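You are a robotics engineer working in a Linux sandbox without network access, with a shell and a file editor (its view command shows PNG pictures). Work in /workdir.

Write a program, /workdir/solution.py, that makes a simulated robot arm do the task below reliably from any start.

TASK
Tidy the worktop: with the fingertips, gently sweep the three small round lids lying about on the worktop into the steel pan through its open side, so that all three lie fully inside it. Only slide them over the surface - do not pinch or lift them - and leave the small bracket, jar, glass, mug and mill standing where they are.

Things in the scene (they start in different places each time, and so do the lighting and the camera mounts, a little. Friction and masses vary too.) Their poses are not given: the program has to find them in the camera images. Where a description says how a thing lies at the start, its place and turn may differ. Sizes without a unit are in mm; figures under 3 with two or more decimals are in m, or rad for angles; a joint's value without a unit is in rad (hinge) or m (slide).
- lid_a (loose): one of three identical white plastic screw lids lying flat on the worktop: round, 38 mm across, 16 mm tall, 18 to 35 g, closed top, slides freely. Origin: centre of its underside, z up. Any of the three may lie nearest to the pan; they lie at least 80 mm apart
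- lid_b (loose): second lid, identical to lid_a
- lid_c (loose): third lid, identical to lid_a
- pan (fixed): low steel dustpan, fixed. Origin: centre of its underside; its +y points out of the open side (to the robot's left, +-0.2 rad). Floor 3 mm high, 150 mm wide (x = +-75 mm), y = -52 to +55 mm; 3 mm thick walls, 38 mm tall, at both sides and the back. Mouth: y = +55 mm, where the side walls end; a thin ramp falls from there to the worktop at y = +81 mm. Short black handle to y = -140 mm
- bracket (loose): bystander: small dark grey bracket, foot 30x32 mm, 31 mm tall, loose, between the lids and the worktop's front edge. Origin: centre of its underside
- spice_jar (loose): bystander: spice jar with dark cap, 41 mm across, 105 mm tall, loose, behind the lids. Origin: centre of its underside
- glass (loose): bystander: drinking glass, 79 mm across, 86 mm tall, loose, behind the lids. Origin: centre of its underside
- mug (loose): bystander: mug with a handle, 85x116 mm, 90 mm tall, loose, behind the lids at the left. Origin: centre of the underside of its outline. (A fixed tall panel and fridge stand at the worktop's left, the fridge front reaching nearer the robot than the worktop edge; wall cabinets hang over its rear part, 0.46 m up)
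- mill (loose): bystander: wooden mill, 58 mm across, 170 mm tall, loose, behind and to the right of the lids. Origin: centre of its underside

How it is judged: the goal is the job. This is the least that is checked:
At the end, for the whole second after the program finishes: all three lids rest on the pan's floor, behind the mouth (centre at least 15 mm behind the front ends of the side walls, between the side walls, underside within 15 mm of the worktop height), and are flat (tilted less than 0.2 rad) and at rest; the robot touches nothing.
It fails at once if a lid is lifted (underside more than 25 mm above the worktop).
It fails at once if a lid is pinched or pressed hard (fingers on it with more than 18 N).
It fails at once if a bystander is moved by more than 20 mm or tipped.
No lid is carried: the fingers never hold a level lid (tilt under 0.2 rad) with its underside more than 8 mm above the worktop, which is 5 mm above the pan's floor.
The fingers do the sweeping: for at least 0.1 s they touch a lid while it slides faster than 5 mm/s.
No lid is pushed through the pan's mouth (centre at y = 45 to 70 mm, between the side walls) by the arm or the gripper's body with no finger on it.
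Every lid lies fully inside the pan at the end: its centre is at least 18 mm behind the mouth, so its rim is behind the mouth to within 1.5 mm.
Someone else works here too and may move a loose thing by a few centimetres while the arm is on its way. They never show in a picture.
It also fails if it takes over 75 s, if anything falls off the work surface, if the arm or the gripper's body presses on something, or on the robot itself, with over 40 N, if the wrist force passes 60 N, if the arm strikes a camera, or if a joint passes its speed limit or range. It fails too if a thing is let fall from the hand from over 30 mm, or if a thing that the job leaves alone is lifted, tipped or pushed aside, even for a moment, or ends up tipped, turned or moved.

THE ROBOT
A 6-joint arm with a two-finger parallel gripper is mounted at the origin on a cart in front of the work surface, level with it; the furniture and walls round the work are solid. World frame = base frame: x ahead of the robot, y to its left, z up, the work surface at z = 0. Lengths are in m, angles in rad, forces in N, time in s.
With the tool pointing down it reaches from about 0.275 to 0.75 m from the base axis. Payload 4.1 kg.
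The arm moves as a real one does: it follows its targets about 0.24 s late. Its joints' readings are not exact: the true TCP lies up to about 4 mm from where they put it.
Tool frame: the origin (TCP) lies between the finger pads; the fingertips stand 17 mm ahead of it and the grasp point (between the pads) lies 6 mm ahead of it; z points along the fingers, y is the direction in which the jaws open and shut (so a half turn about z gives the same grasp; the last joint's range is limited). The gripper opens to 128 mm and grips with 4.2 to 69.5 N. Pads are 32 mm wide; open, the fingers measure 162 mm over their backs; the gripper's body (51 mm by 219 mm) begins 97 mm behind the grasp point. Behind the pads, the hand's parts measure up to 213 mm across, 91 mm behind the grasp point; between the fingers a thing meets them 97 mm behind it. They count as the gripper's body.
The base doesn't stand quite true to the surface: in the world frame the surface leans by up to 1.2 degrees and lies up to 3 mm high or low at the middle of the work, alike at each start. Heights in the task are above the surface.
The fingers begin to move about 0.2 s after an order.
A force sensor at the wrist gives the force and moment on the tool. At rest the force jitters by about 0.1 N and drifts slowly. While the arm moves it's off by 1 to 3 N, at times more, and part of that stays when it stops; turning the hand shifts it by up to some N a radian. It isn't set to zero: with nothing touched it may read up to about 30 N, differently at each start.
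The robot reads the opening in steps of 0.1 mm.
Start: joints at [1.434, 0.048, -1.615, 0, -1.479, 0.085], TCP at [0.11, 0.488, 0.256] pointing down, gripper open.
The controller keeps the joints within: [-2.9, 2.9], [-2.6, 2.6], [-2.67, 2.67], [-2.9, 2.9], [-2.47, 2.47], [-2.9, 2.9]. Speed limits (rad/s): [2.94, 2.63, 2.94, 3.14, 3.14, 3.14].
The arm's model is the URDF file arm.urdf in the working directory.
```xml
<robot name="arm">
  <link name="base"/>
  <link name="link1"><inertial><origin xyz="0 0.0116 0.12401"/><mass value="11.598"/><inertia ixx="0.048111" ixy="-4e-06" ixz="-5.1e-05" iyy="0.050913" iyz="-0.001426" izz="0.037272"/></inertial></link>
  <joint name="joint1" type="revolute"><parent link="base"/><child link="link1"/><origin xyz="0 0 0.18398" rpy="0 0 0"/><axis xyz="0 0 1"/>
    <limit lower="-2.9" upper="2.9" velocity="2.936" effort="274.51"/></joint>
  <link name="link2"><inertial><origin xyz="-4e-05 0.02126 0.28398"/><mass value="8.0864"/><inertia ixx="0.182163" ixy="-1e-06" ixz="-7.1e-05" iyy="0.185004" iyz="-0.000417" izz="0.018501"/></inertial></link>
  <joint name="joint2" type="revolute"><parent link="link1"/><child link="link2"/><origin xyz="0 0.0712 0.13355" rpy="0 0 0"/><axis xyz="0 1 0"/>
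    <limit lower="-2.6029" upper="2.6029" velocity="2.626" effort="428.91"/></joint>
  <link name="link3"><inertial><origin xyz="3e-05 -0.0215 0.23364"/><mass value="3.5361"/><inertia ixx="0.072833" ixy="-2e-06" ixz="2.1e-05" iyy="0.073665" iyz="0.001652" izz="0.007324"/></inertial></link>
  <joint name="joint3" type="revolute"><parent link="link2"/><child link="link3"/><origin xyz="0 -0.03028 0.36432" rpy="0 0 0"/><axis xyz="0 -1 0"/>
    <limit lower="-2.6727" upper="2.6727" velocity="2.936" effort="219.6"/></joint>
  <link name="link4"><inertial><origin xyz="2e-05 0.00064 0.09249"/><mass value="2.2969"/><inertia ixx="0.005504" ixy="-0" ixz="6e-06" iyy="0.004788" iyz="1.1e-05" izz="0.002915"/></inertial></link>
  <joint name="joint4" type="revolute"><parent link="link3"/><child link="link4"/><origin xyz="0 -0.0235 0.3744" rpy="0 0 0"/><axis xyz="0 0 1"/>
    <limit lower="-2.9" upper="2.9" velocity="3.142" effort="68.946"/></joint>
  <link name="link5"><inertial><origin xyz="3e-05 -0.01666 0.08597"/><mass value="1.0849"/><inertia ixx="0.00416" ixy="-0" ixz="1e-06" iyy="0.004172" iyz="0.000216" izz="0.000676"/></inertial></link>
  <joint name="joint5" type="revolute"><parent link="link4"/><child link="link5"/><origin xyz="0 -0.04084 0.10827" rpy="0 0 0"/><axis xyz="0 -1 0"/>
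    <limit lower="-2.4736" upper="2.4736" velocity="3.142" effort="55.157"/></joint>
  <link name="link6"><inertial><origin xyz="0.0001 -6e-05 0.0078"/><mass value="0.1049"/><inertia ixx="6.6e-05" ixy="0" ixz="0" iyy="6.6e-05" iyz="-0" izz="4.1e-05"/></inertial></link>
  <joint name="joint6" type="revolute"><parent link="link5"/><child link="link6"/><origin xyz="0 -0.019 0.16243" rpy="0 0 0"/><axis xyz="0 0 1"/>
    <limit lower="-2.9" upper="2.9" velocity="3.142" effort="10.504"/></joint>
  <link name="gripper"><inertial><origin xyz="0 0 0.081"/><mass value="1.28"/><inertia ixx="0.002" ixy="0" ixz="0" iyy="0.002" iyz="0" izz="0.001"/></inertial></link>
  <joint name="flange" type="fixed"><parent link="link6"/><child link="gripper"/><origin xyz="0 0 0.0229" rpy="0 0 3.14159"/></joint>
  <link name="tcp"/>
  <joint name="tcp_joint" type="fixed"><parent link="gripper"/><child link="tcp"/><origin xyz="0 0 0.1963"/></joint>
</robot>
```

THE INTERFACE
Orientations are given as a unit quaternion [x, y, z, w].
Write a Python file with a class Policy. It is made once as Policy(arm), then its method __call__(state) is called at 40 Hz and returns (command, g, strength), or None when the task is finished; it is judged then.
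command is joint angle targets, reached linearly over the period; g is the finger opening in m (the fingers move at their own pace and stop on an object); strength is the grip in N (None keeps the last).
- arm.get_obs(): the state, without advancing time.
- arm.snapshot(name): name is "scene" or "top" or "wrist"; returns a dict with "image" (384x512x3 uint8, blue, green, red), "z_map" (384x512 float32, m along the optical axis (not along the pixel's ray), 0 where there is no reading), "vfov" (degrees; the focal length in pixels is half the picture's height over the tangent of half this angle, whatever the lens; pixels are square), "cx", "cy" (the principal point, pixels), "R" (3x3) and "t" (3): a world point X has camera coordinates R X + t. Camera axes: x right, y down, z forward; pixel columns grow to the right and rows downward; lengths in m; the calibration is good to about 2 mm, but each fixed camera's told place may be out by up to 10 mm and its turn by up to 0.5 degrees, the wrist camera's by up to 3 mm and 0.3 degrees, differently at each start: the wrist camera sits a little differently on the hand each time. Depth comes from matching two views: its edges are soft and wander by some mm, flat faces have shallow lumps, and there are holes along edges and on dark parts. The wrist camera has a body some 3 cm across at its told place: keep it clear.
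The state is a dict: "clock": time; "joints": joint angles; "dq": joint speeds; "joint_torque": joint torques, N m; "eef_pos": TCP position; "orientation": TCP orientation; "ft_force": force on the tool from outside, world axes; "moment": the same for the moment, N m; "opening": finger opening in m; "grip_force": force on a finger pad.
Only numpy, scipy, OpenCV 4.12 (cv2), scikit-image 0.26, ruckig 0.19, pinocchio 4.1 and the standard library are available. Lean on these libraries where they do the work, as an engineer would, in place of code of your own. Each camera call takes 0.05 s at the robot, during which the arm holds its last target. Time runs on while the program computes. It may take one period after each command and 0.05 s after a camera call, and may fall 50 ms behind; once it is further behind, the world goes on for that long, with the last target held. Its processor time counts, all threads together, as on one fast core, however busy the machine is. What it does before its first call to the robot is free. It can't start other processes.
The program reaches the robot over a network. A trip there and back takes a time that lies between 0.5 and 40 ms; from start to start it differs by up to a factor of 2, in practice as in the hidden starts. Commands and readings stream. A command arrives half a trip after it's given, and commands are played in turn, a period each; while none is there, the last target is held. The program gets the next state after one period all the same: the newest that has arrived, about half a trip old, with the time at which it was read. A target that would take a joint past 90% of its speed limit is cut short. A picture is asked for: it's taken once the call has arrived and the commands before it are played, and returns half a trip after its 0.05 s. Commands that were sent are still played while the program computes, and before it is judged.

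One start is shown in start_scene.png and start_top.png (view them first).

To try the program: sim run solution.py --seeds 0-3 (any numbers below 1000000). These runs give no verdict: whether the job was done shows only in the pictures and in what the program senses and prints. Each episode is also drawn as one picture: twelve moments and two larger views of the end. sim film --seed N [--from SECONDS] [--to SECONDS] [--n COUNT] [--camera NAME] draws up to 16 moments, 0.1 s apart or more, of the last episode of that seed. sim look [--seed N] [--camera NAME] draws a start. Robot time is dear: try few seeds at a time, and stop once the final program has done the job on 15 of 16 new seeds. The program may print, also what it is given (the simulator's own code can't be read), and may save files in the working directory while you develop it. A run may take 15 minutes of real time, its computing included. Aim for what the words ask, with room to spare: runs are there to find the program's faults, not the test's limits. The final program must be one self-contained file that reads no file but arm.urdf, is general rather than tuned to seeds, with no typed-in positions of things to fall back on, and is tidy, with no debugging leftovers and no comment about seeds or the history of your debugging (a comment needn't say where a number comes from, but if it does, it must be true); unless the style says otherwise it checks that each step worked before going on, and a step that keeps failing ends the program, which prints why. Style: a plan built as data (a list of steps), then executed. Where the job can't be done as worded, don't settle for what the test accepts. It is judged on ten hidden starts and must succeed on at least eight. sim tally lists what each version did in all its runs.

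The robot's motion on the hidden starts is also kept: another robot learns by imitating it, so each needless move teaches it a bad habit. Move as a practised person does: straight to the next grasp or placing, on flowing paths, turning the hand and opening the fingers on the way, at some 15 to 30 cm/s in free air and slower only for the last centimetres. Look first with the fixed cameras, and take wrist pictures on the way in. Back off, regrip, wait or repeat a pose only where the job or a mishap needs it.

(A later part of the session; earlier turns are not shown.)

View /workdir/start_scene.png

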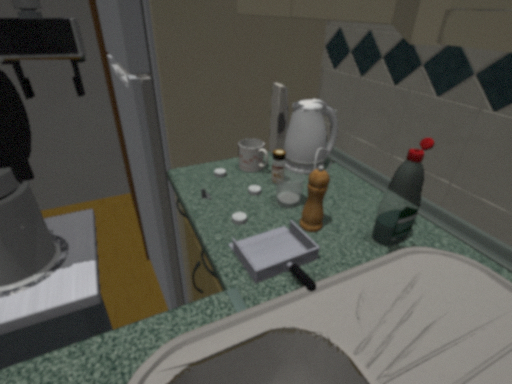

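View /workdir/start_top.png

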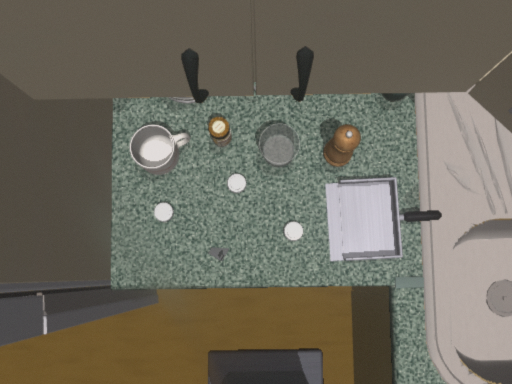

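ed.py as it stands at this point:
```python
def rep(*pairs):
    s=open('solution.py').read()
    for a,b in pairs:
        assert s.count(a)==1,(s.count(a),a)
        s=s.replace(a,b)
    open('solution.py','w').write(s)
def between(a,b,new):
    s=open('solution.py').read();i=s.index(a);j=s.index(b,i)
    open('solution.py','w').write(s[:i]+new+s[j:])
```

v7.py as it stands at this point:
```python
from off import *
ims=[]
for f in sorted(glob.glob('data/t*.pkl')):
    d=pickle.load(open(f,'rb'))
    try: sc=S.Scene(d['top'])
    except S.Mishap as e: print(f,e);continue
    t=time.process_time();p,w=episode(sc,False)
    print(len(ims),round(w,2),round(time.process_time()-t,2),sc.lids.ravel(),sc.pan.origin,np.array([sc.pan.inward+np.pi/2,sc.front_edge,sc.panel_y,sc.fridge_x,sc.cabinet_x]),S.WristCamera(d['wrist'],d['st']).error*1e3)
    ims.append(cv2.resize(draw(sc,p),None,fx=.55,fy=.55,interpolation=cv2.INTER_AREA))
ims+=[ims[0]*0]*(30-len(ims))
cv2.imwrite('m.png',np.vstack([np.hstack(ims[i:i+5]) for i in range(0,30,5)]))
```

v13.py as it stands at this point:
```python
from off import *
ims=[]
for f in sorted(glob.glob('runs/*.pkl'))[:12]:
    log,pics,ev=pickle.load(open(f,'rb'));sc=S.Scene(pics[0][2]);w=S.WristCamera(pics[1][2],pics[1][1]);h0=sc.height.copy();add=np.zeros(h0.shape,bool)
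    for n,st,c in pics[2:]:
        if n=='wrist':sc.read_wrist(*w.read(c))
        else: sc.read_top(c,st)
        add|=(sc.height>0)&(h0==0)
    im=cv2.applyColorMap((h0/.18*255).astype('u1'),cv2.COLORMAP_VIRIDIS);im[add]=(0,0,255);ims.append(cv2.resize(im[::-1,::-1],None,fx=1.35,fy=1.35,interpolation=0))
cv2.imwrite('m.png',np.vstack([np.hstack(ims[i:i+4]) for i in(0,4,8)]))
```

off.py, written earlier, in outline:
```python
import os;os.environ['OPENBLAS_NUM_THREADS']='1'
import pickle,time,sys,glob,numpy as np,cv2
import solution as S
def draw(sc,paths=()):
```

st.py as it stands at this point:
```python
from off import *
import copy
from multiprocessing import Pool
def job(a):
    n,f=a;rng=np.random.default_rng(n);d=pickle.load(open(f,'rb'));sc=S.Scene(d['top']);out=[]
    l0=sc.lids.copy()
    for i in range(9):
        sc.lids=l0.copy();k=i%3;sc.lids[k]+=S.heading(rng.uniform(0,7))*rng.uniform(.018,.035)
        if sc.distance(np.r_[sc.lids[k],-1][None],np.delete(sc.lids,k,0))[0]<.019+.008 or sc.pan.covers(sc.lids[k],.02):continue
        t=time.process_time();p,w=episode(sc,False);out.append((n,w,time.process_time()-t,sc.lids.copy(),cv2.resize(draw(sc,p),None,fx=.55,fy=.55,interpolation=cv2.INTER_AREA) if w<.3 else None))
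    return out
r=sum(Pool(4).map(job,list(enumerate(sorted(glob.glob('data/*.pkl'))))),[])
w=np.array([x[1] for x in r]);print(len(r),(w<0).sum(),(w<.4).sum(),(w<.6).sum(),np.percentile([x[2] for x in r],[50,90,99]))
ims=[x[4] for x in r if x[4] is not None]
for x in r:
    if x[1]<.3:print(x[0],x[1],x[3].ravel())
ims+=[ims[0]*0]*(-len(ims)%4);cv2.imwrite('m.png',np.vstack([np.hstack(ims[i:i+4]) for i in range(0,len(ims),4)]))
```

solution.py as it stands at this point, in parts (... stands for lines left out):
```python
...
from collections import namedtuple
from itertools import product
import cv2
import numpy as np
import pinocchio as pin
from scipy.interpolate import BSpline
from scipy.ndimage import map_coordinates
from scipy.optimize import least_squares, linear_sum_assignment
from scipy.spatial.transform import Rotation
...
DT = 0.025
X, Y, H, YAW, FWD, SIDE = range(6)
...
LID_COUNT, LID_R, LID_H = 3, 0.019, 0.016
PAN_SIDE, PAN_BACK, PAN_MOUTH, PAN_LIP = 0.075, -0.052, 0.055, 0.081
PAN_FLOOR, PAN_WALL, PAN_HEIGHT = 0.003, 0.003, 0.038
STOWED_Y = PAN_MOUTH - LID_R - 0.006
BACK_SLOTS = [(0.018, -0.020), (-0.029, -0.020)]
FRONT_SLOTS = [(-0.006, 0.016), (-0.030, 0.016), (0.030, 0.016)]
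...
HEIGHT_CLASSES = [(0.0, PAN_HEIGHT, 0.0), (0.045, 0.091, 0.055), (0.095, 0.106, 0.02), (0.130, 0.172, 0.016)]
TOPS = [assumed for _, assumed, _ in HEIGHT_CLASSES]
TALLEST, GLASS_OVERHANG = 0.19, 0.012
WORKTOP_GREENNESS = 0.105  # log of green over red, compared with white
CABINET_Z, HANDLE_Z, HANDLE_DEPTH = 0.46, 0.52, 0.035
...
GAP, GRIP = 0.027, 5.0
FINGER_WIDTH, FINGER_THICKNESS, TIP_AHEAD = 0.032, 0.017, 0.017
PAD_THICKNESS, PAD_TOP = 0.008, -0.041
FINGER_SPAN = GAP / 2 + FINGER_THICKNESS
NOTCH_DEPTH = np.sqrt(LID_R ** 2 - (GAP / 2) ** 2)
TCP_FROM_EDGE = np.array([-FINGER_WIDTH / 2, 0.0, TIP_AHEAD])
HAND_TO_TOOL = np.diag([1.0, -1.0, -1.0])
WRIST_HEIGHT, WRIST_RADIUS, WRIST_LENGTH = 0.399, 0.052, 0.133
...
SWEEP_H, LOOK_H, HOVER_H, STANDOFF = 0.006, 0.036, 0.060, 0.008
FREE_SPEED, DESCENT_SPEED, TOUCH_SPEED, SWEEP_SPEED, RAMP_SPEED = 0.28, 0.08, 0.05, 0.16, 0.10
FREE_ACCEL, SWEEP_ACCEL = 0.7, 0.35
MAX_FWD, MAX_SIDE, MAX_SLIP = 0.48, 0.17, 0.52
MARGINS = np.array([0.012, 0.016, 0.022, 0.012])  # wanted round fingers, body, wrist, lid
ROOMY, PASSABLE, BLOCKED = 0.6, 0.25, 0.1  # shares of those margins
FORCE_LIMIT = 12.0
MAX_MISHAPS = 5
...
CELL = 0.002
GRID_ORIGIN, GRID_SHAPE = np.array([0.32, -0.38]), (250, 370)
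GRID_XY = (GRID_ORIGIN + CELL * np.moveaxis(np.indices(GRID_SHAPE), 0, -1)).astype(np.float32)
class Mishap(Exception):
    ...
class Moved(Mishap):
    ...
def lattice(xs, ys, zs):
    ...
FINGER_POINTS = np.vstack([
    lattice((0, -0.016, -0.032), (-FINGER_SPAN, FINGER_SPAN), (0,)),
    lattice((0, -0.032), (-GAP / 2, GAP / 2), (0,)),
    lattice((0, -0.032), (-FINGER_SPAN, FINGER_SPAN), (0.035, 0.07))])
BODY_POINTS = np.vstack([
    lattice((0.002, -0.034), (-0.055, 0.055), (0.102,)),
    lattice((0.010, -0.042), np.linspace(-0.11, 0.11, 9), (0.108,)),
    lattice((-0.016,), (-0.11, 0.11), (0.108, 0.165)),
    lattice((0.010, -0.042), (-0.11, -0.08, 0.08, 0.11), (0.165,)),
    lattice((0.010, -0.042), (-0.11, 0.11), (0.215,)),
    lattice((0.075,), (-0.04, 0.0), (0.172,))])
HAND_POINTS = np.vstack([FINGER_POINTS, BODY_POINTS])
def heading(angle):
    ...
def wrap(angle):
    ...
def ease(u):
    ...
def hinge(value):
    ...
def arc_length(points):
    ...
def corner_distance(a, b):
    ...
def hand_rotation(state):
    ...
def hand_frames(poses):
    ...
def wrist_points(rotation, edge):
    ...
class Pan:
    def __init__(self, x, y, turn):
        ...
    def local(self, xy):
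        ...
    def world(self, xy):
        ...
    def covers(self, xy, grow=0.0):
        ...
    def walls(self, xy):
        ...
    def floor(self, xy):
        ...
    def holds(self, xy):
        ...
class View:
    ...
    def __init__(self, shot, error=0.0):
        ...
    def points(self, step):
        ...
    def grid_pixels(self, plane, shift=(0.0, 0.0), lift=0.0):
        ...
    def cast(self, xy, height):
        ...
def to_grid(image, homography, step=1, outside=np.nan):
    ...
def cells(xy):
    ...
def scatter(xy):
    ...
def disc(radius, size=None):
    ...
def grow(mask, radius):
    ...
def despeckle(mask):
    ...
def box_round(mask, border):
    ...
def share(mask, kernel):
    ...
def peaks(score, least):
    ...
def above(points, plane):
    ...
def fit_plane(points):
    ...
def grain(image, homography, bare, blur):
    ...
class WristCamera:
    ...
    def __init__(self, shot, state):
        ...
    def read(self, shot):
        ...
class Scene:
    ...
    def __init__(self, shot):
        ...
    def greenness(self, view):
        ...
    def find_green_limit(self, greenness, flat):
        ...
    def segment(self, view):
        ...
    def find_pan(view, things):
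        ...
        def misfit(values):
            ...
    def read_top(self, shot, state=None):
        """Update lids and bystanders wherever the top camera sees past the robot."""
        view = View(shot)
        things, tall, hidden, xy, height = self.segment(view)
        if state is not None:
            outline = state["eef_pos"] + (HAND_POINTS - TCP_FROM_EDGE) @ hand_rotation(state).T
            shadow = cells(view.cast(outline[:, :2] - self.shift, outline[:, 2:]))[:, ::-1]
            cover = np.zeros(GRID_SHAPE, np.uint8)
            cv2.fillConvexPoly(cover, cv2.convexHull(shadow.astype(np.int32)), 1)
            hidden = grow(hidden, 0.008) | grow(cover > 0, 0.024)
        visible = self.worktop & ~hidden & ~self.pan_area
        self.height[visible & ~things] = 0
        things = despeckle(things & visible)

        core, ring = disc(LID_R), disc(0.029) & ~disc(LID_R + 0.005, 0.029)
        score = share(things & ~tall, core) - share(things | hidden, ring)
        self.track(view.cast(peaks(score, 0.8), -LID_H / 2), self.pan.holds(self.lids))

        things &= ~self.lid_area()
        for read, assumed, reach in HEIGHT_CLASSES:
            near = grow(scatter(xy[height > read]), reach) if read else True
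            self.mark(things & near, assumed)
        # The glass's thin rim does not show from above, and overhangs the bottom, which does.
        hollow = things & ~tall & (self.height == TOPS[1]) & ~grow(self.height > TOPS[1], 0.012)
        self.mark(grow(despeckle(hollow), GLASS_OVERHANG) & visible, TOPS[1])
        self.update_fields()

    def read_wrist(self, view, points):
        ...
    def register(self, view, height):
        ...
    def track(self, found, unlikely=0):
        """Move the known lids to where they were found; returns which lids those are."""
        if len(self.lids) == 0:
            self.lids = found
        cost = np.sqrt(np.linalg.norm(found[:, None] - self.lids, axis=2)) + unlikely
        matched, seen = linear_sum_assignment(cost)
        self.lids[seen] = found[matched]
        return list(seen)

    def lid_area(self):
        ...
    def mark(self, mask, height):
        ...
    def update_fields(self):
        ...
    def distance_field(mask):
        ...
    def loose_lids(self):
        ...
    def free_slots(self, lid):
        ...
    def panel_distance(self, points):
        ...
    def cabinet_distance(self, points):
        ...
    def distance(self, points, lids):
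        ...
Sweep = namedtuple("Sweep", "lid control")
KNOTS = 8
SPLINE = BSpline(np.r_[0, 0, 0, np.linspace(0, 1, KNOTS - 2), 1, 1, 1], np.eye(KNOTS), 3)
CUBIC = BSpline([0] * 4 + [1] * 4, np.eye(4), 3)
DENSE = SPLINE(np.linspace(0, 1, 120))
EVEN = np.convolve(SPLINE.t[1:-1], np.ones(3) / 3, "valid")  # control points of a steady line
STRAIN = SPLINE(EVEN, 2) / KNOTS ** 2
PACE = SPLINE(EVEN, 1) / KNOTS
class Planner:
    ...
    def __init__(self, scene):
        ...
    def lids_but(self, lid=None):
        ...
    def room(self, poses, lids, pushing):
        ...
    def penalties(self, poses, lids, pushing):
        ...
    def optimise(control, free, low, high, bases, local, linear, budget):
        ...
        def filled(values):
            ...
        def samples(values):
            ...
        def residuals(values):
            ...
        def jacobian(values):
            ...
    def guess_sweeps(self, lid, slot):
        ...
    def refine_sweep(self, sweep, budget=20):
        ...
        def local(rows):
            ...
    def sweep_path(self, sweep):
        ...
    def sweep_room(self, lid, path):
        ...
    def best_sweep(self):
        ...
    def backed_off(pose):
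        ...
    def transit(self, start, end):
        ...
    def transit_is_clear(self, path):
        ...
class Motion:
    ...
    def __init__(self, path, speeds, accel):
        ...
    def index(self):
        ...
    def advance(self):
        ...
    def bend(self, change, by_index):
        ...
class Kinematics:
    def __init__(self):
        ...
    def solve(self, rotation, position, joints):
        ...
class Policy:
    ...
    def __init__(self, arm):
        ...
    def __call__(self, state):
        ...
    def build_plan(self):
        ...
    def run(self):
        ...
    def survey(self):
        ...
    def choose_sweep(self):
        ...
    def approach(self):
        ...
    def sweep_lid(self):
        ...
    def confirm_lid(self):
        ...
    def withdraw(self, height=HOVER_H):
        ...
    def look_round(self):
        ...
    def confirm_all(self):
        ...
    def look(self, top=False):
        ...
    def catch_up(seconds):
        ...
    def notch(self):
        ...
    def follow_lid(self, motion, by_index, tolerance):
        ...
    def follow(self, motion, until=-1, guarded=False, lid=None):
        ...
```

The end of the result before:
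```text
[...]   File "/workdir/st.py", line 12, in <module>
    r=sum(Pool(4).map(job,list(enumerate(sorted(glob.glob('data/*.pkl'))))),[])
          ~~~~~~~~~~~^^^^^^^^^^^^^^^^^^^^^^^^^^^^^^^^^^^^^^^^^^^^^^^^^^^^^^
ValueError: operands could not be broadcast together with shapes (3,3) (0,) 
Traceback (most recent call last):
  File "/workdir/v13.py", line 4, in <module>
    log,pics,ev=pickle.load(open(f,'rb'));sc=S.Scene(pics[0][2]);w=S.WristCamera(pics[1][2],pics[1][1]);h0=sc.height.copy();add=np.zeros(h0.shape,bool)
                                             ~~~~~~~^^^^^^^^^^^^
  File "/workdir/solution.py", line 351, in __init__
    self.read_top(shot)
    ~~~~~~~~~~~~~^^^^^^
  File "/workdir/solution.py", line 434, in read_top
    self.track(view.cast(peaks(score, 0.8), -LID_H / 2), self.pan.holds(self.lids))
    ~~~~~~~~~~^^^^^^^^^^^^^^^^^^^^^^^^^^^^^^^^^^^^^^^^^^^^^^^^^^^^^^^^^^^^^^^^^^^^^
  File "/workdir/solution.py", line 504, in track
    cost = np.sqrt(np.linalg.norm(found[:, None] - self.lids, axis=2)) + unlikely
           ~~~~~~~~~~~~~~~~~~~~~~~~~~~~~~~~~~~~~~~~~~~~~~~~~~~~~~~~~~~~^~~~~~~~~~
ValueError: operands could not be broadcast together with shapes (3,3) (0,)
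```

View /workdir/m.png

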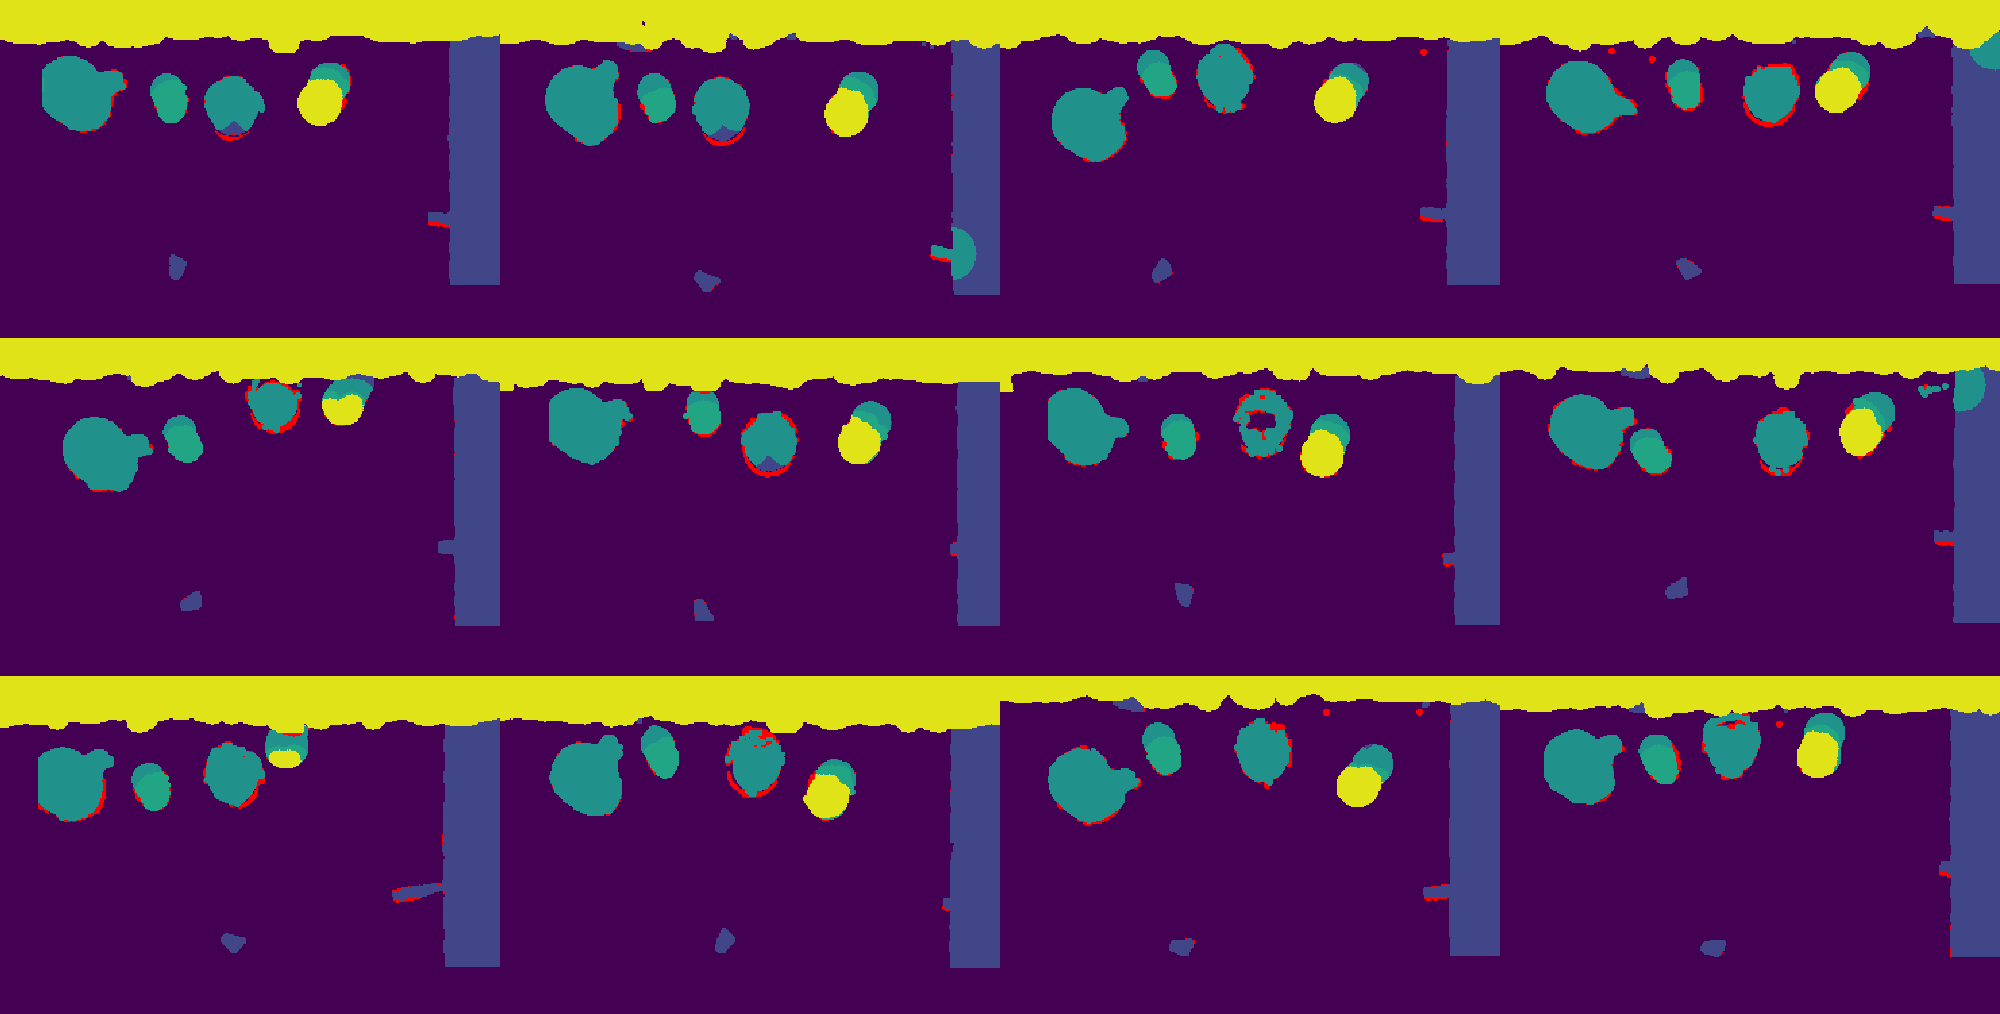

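```bash
cd /workdir; python3 - <<'E'
from ed import *
rep(("            self.lids = found\n","            self.lids = found\n            return list(range(len(found)))\n"),
("        things = despeckle(things & visible)\n","        rims = grow(scatter(xy[(height > 0.045) & (height < TOPS[1])]), 0.005)\n        things = despeckle((things | rims) & visible)\n"))
E
python3 v7.py | awk '$2<0.8' | cut -c1-80; python3 st.py | grep -v 'no clear'; python3 v13.py
```

View /workdir/m.png

```text
10 0.78 0.36 [ 0.438 -0.002  0.499 -0.057  0.506  0.118] [ 0.493 -0.235] [0.007 
14 0.73 0.3 [ 0.491 -0.073  0.516  0.     0.541  0.087] [ 0.488 -0.21 ] [0.085 0
28 0.42 0.46 [ 0.488  0.057  0.494 -0.016  0.553  0.195] [ 0.519 -0.208] [-0.032
313 8 10 21 [0.245 0.384 0.822]
0 -2 [ 0.471  0.089  0.585  0.199  0.615 -0.025]
0 -2 [ 0.471  0.089  0.585  0.199  0.603 -0.016]
0 -2 [ 0.471  0.089  0.585  0.199  0.614 -0.013]
4 -2 [ 0.547  0.155  0.59  -0.037  0.575  0.089]
24 -2 [ 0.46   0.127  0.502  0.013  0.587 -0.041]
26 -2 [ 0.509  0.128  0.564  0.085  0.594 -0.088]
35 -2 [ 0.488  0.142  0.587 -0.048  0.56   0.05 ]
35 -2 [ 0.488  0.142  0.581 -0.076  0.56   0.05 ]
```

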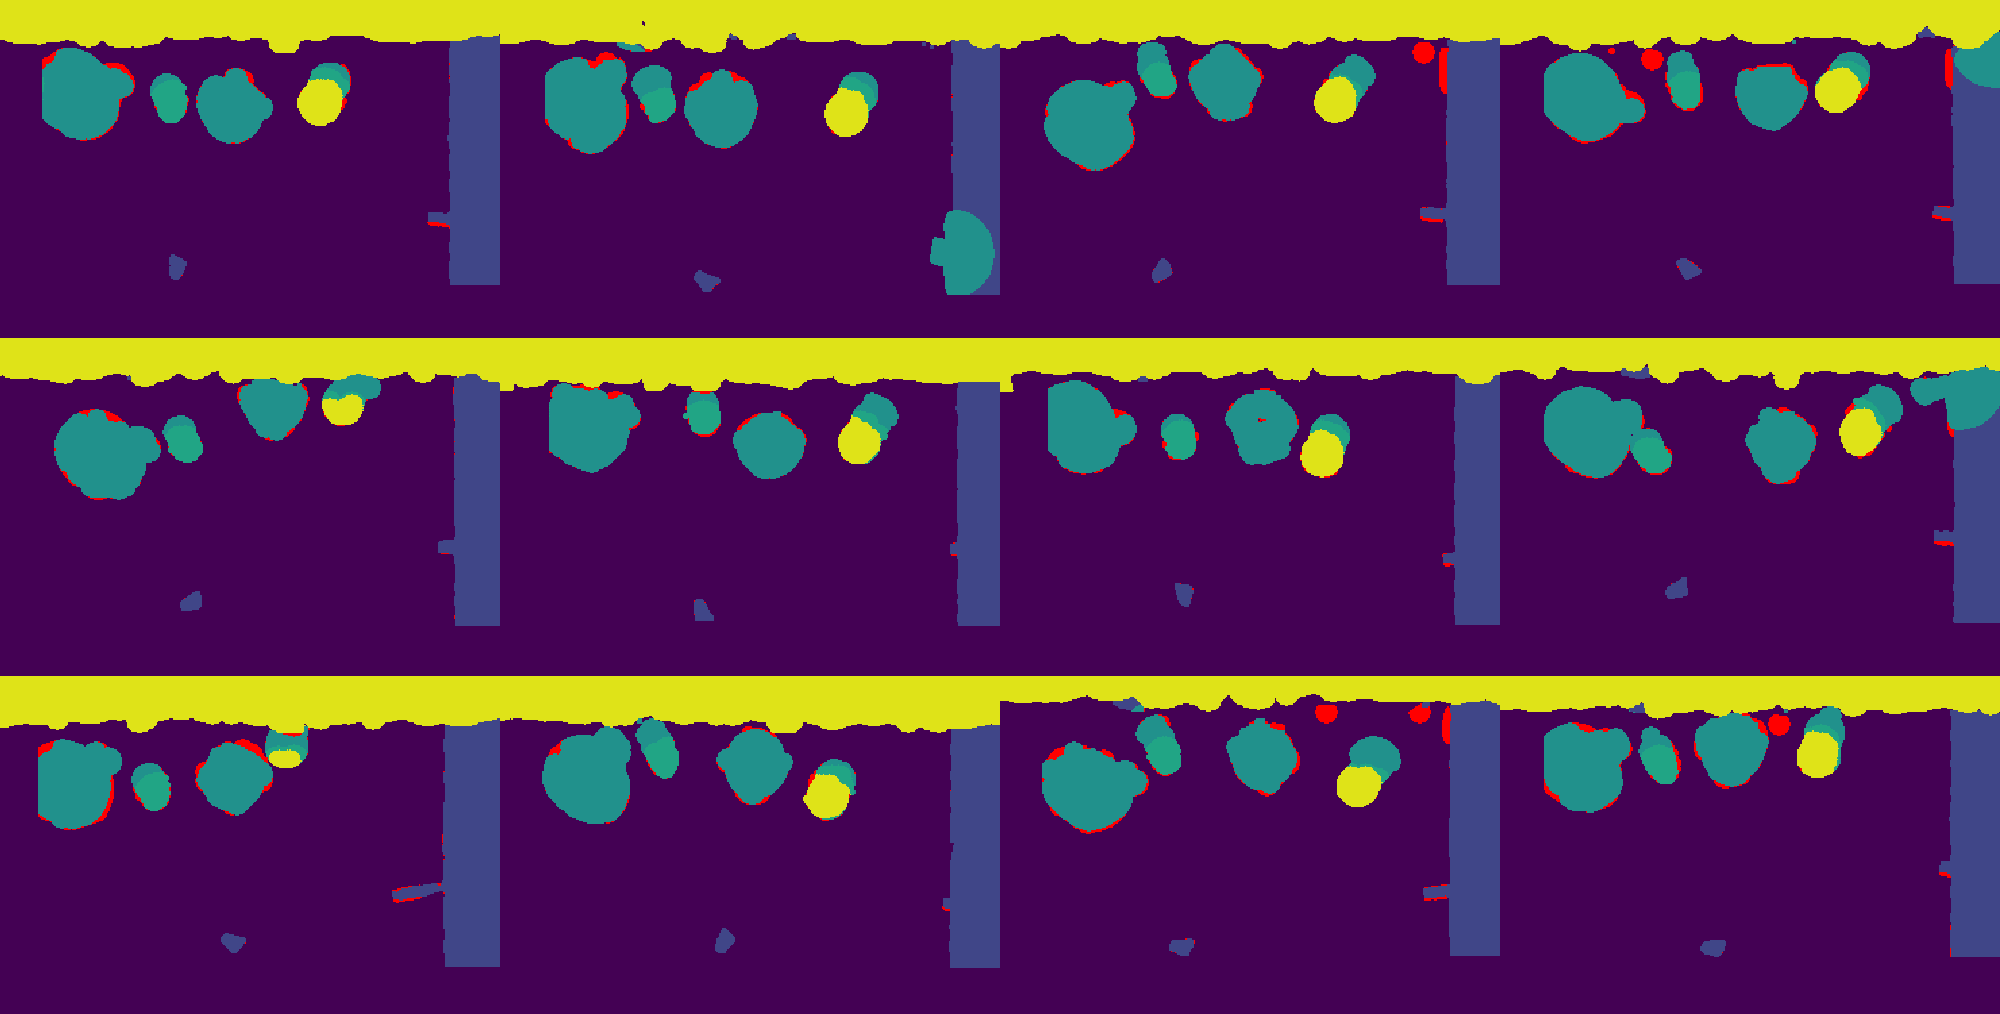

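```bash
cd /workdir; python3 - <<'E'
from ed import *
rep(("        things = despeckle((things | rims) & visible)\n","        things = despeckle(things & visible)\n        things |= rims & grow(things, GLASS_OVERHANG) & visible\n"))
E
cat > v14.py <<'E'
from off import *
F=sorted(glob.glob('data/*.pkl'))
for n,k,p in((0,2,(.603,-.016)),(0,2,(.614,-.013)),(4,1,(.59,-.037)),(24,2,(.587,-.041)),(26,2,(.594,-.088)),(35,1,(.587,-.048)),(35,1,(.581,-.076))):
    sc=S.Scene(pickle.load(open(F[n],'rb'))['top']);pl=S.Planner(sc);sc.lids=np.vstack([sc.pan.world(S.BACK_SLOTS),p]);out=[]
    for g in pl.guess_sweeps(2,sc.free_slots(2)[0]):
        sw=pl.refine_sweep(g);a=pl.sweep_room(2,pl.sweep_path(sw))
        for i in range(2):sw=pl.refine_sweep(sw)
        out.append((a,pl.sweep_room(2,pl.sweep_path(sw))))
    print(n,np.array(out).T.round(1))
E
python3 v14.py
```

```text
0 [[-1.  -1.  -1.7  0.  -1.6 -1.7 -1.5 -1.1 -1.6 -0.4 -1.2 -1.8 -1.4 -1.6 -1.6 -1.  -1.1 -1.3]
 [-1.  -0.8  0.   0.  -1.6 -1.6 -1.6 -0.9 -1.4 -0.4 -1.6 -1.8 -1.3 -1.6 -1.  -1.1 -1.1 -1. ]]
0 [[-1.4  0.   0.   0.   0.  -1.3 -1.6 -1.3 -1.6 -1.4 -2.1 -2.1 -2.1 -2.3 -2.  -2.1 -2.1 -2. ]
 [-1.5 -0.9  0.   0.   0.  -1.4 -1.5 -1.3 -1.8 -1.3  0.  -2.1 -2.1 -2.  -2.1 -2.1 -2.1 -2. ]]
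4 [[-1.1 -1.1 -0.4  0.  -1.3 -1.3 -1.3 -1.7 -1.2 -1.3 -1.4 -0.7 -0.9  0.  -1.3 -1.3 -1.3 -1.3]
 [-1.1 -1.  -0.3  0.  -1.3 -1.4 -1.3 -1.8 -1.3  0.  -1.3 -0.7 -0.9  0.  -1.3 -1.3 -1.3 -1.3]]
24 [[ 0.2  0.1 -0.1  0.2 -2.1 -2.  -2.  -2.1 -2.  -2.  -0.4  0.2  0.2  0.1 -2.  -2.  -2.  -2. ]
 [ 0.1  0.1  0.2  0.1 -2.1 -2.  -2.  -2.  -2.  -2.   0.2  0.1  0.2  0.1 -2.  -2.  -2.  -2. ]]
26 [[-1.5 -1.9 -2.2 -1.3 -2.3 -2.3  0.  -1.8  0.   0.  -2.3 -1.9 -2.2  0.  -2.3 -2.3  0.  -2.3]
 [-1.4 -1.9 -2.2 -1.3  0.  -2.3 -1.4  0.   0.   0.  -2.3 -1.9 -2.2  0.   0.   0.   0.   0. ]]
35 [[-0.1  0.1  0.2  0.1 -0.1 -1.5 -1.5 -1.5 -1.6 -1.4 -2.   0.2 -0.3  0.1 -1.5 -1.5 -1.6 -1.6]
 [-0.   0.1  0.2  0.1  0.1 -1.5 -1.5 -1.5 -1.4 -1.4 -1.4  0.1 -0.2  0.  -1.5 -1.5 -1.5 -1.4]]
35 [[-0.4 -0.4 -0.6 -0.6 -0.6 -0.6  0.  -0.2 -0.6 -0.6 -0.6 -0.6 -0.5 -1.4 -0.7 -0.6 -0.8 -0.6]
 [-0.4 -0.4 -0.7 -0.7 -0.6 -0.7  0.  -0.1 -0.1 -0.6 -0.7 -0.6 -0.5 -1.4 -0.6 -0.6 -0.8 -0.6]]
```

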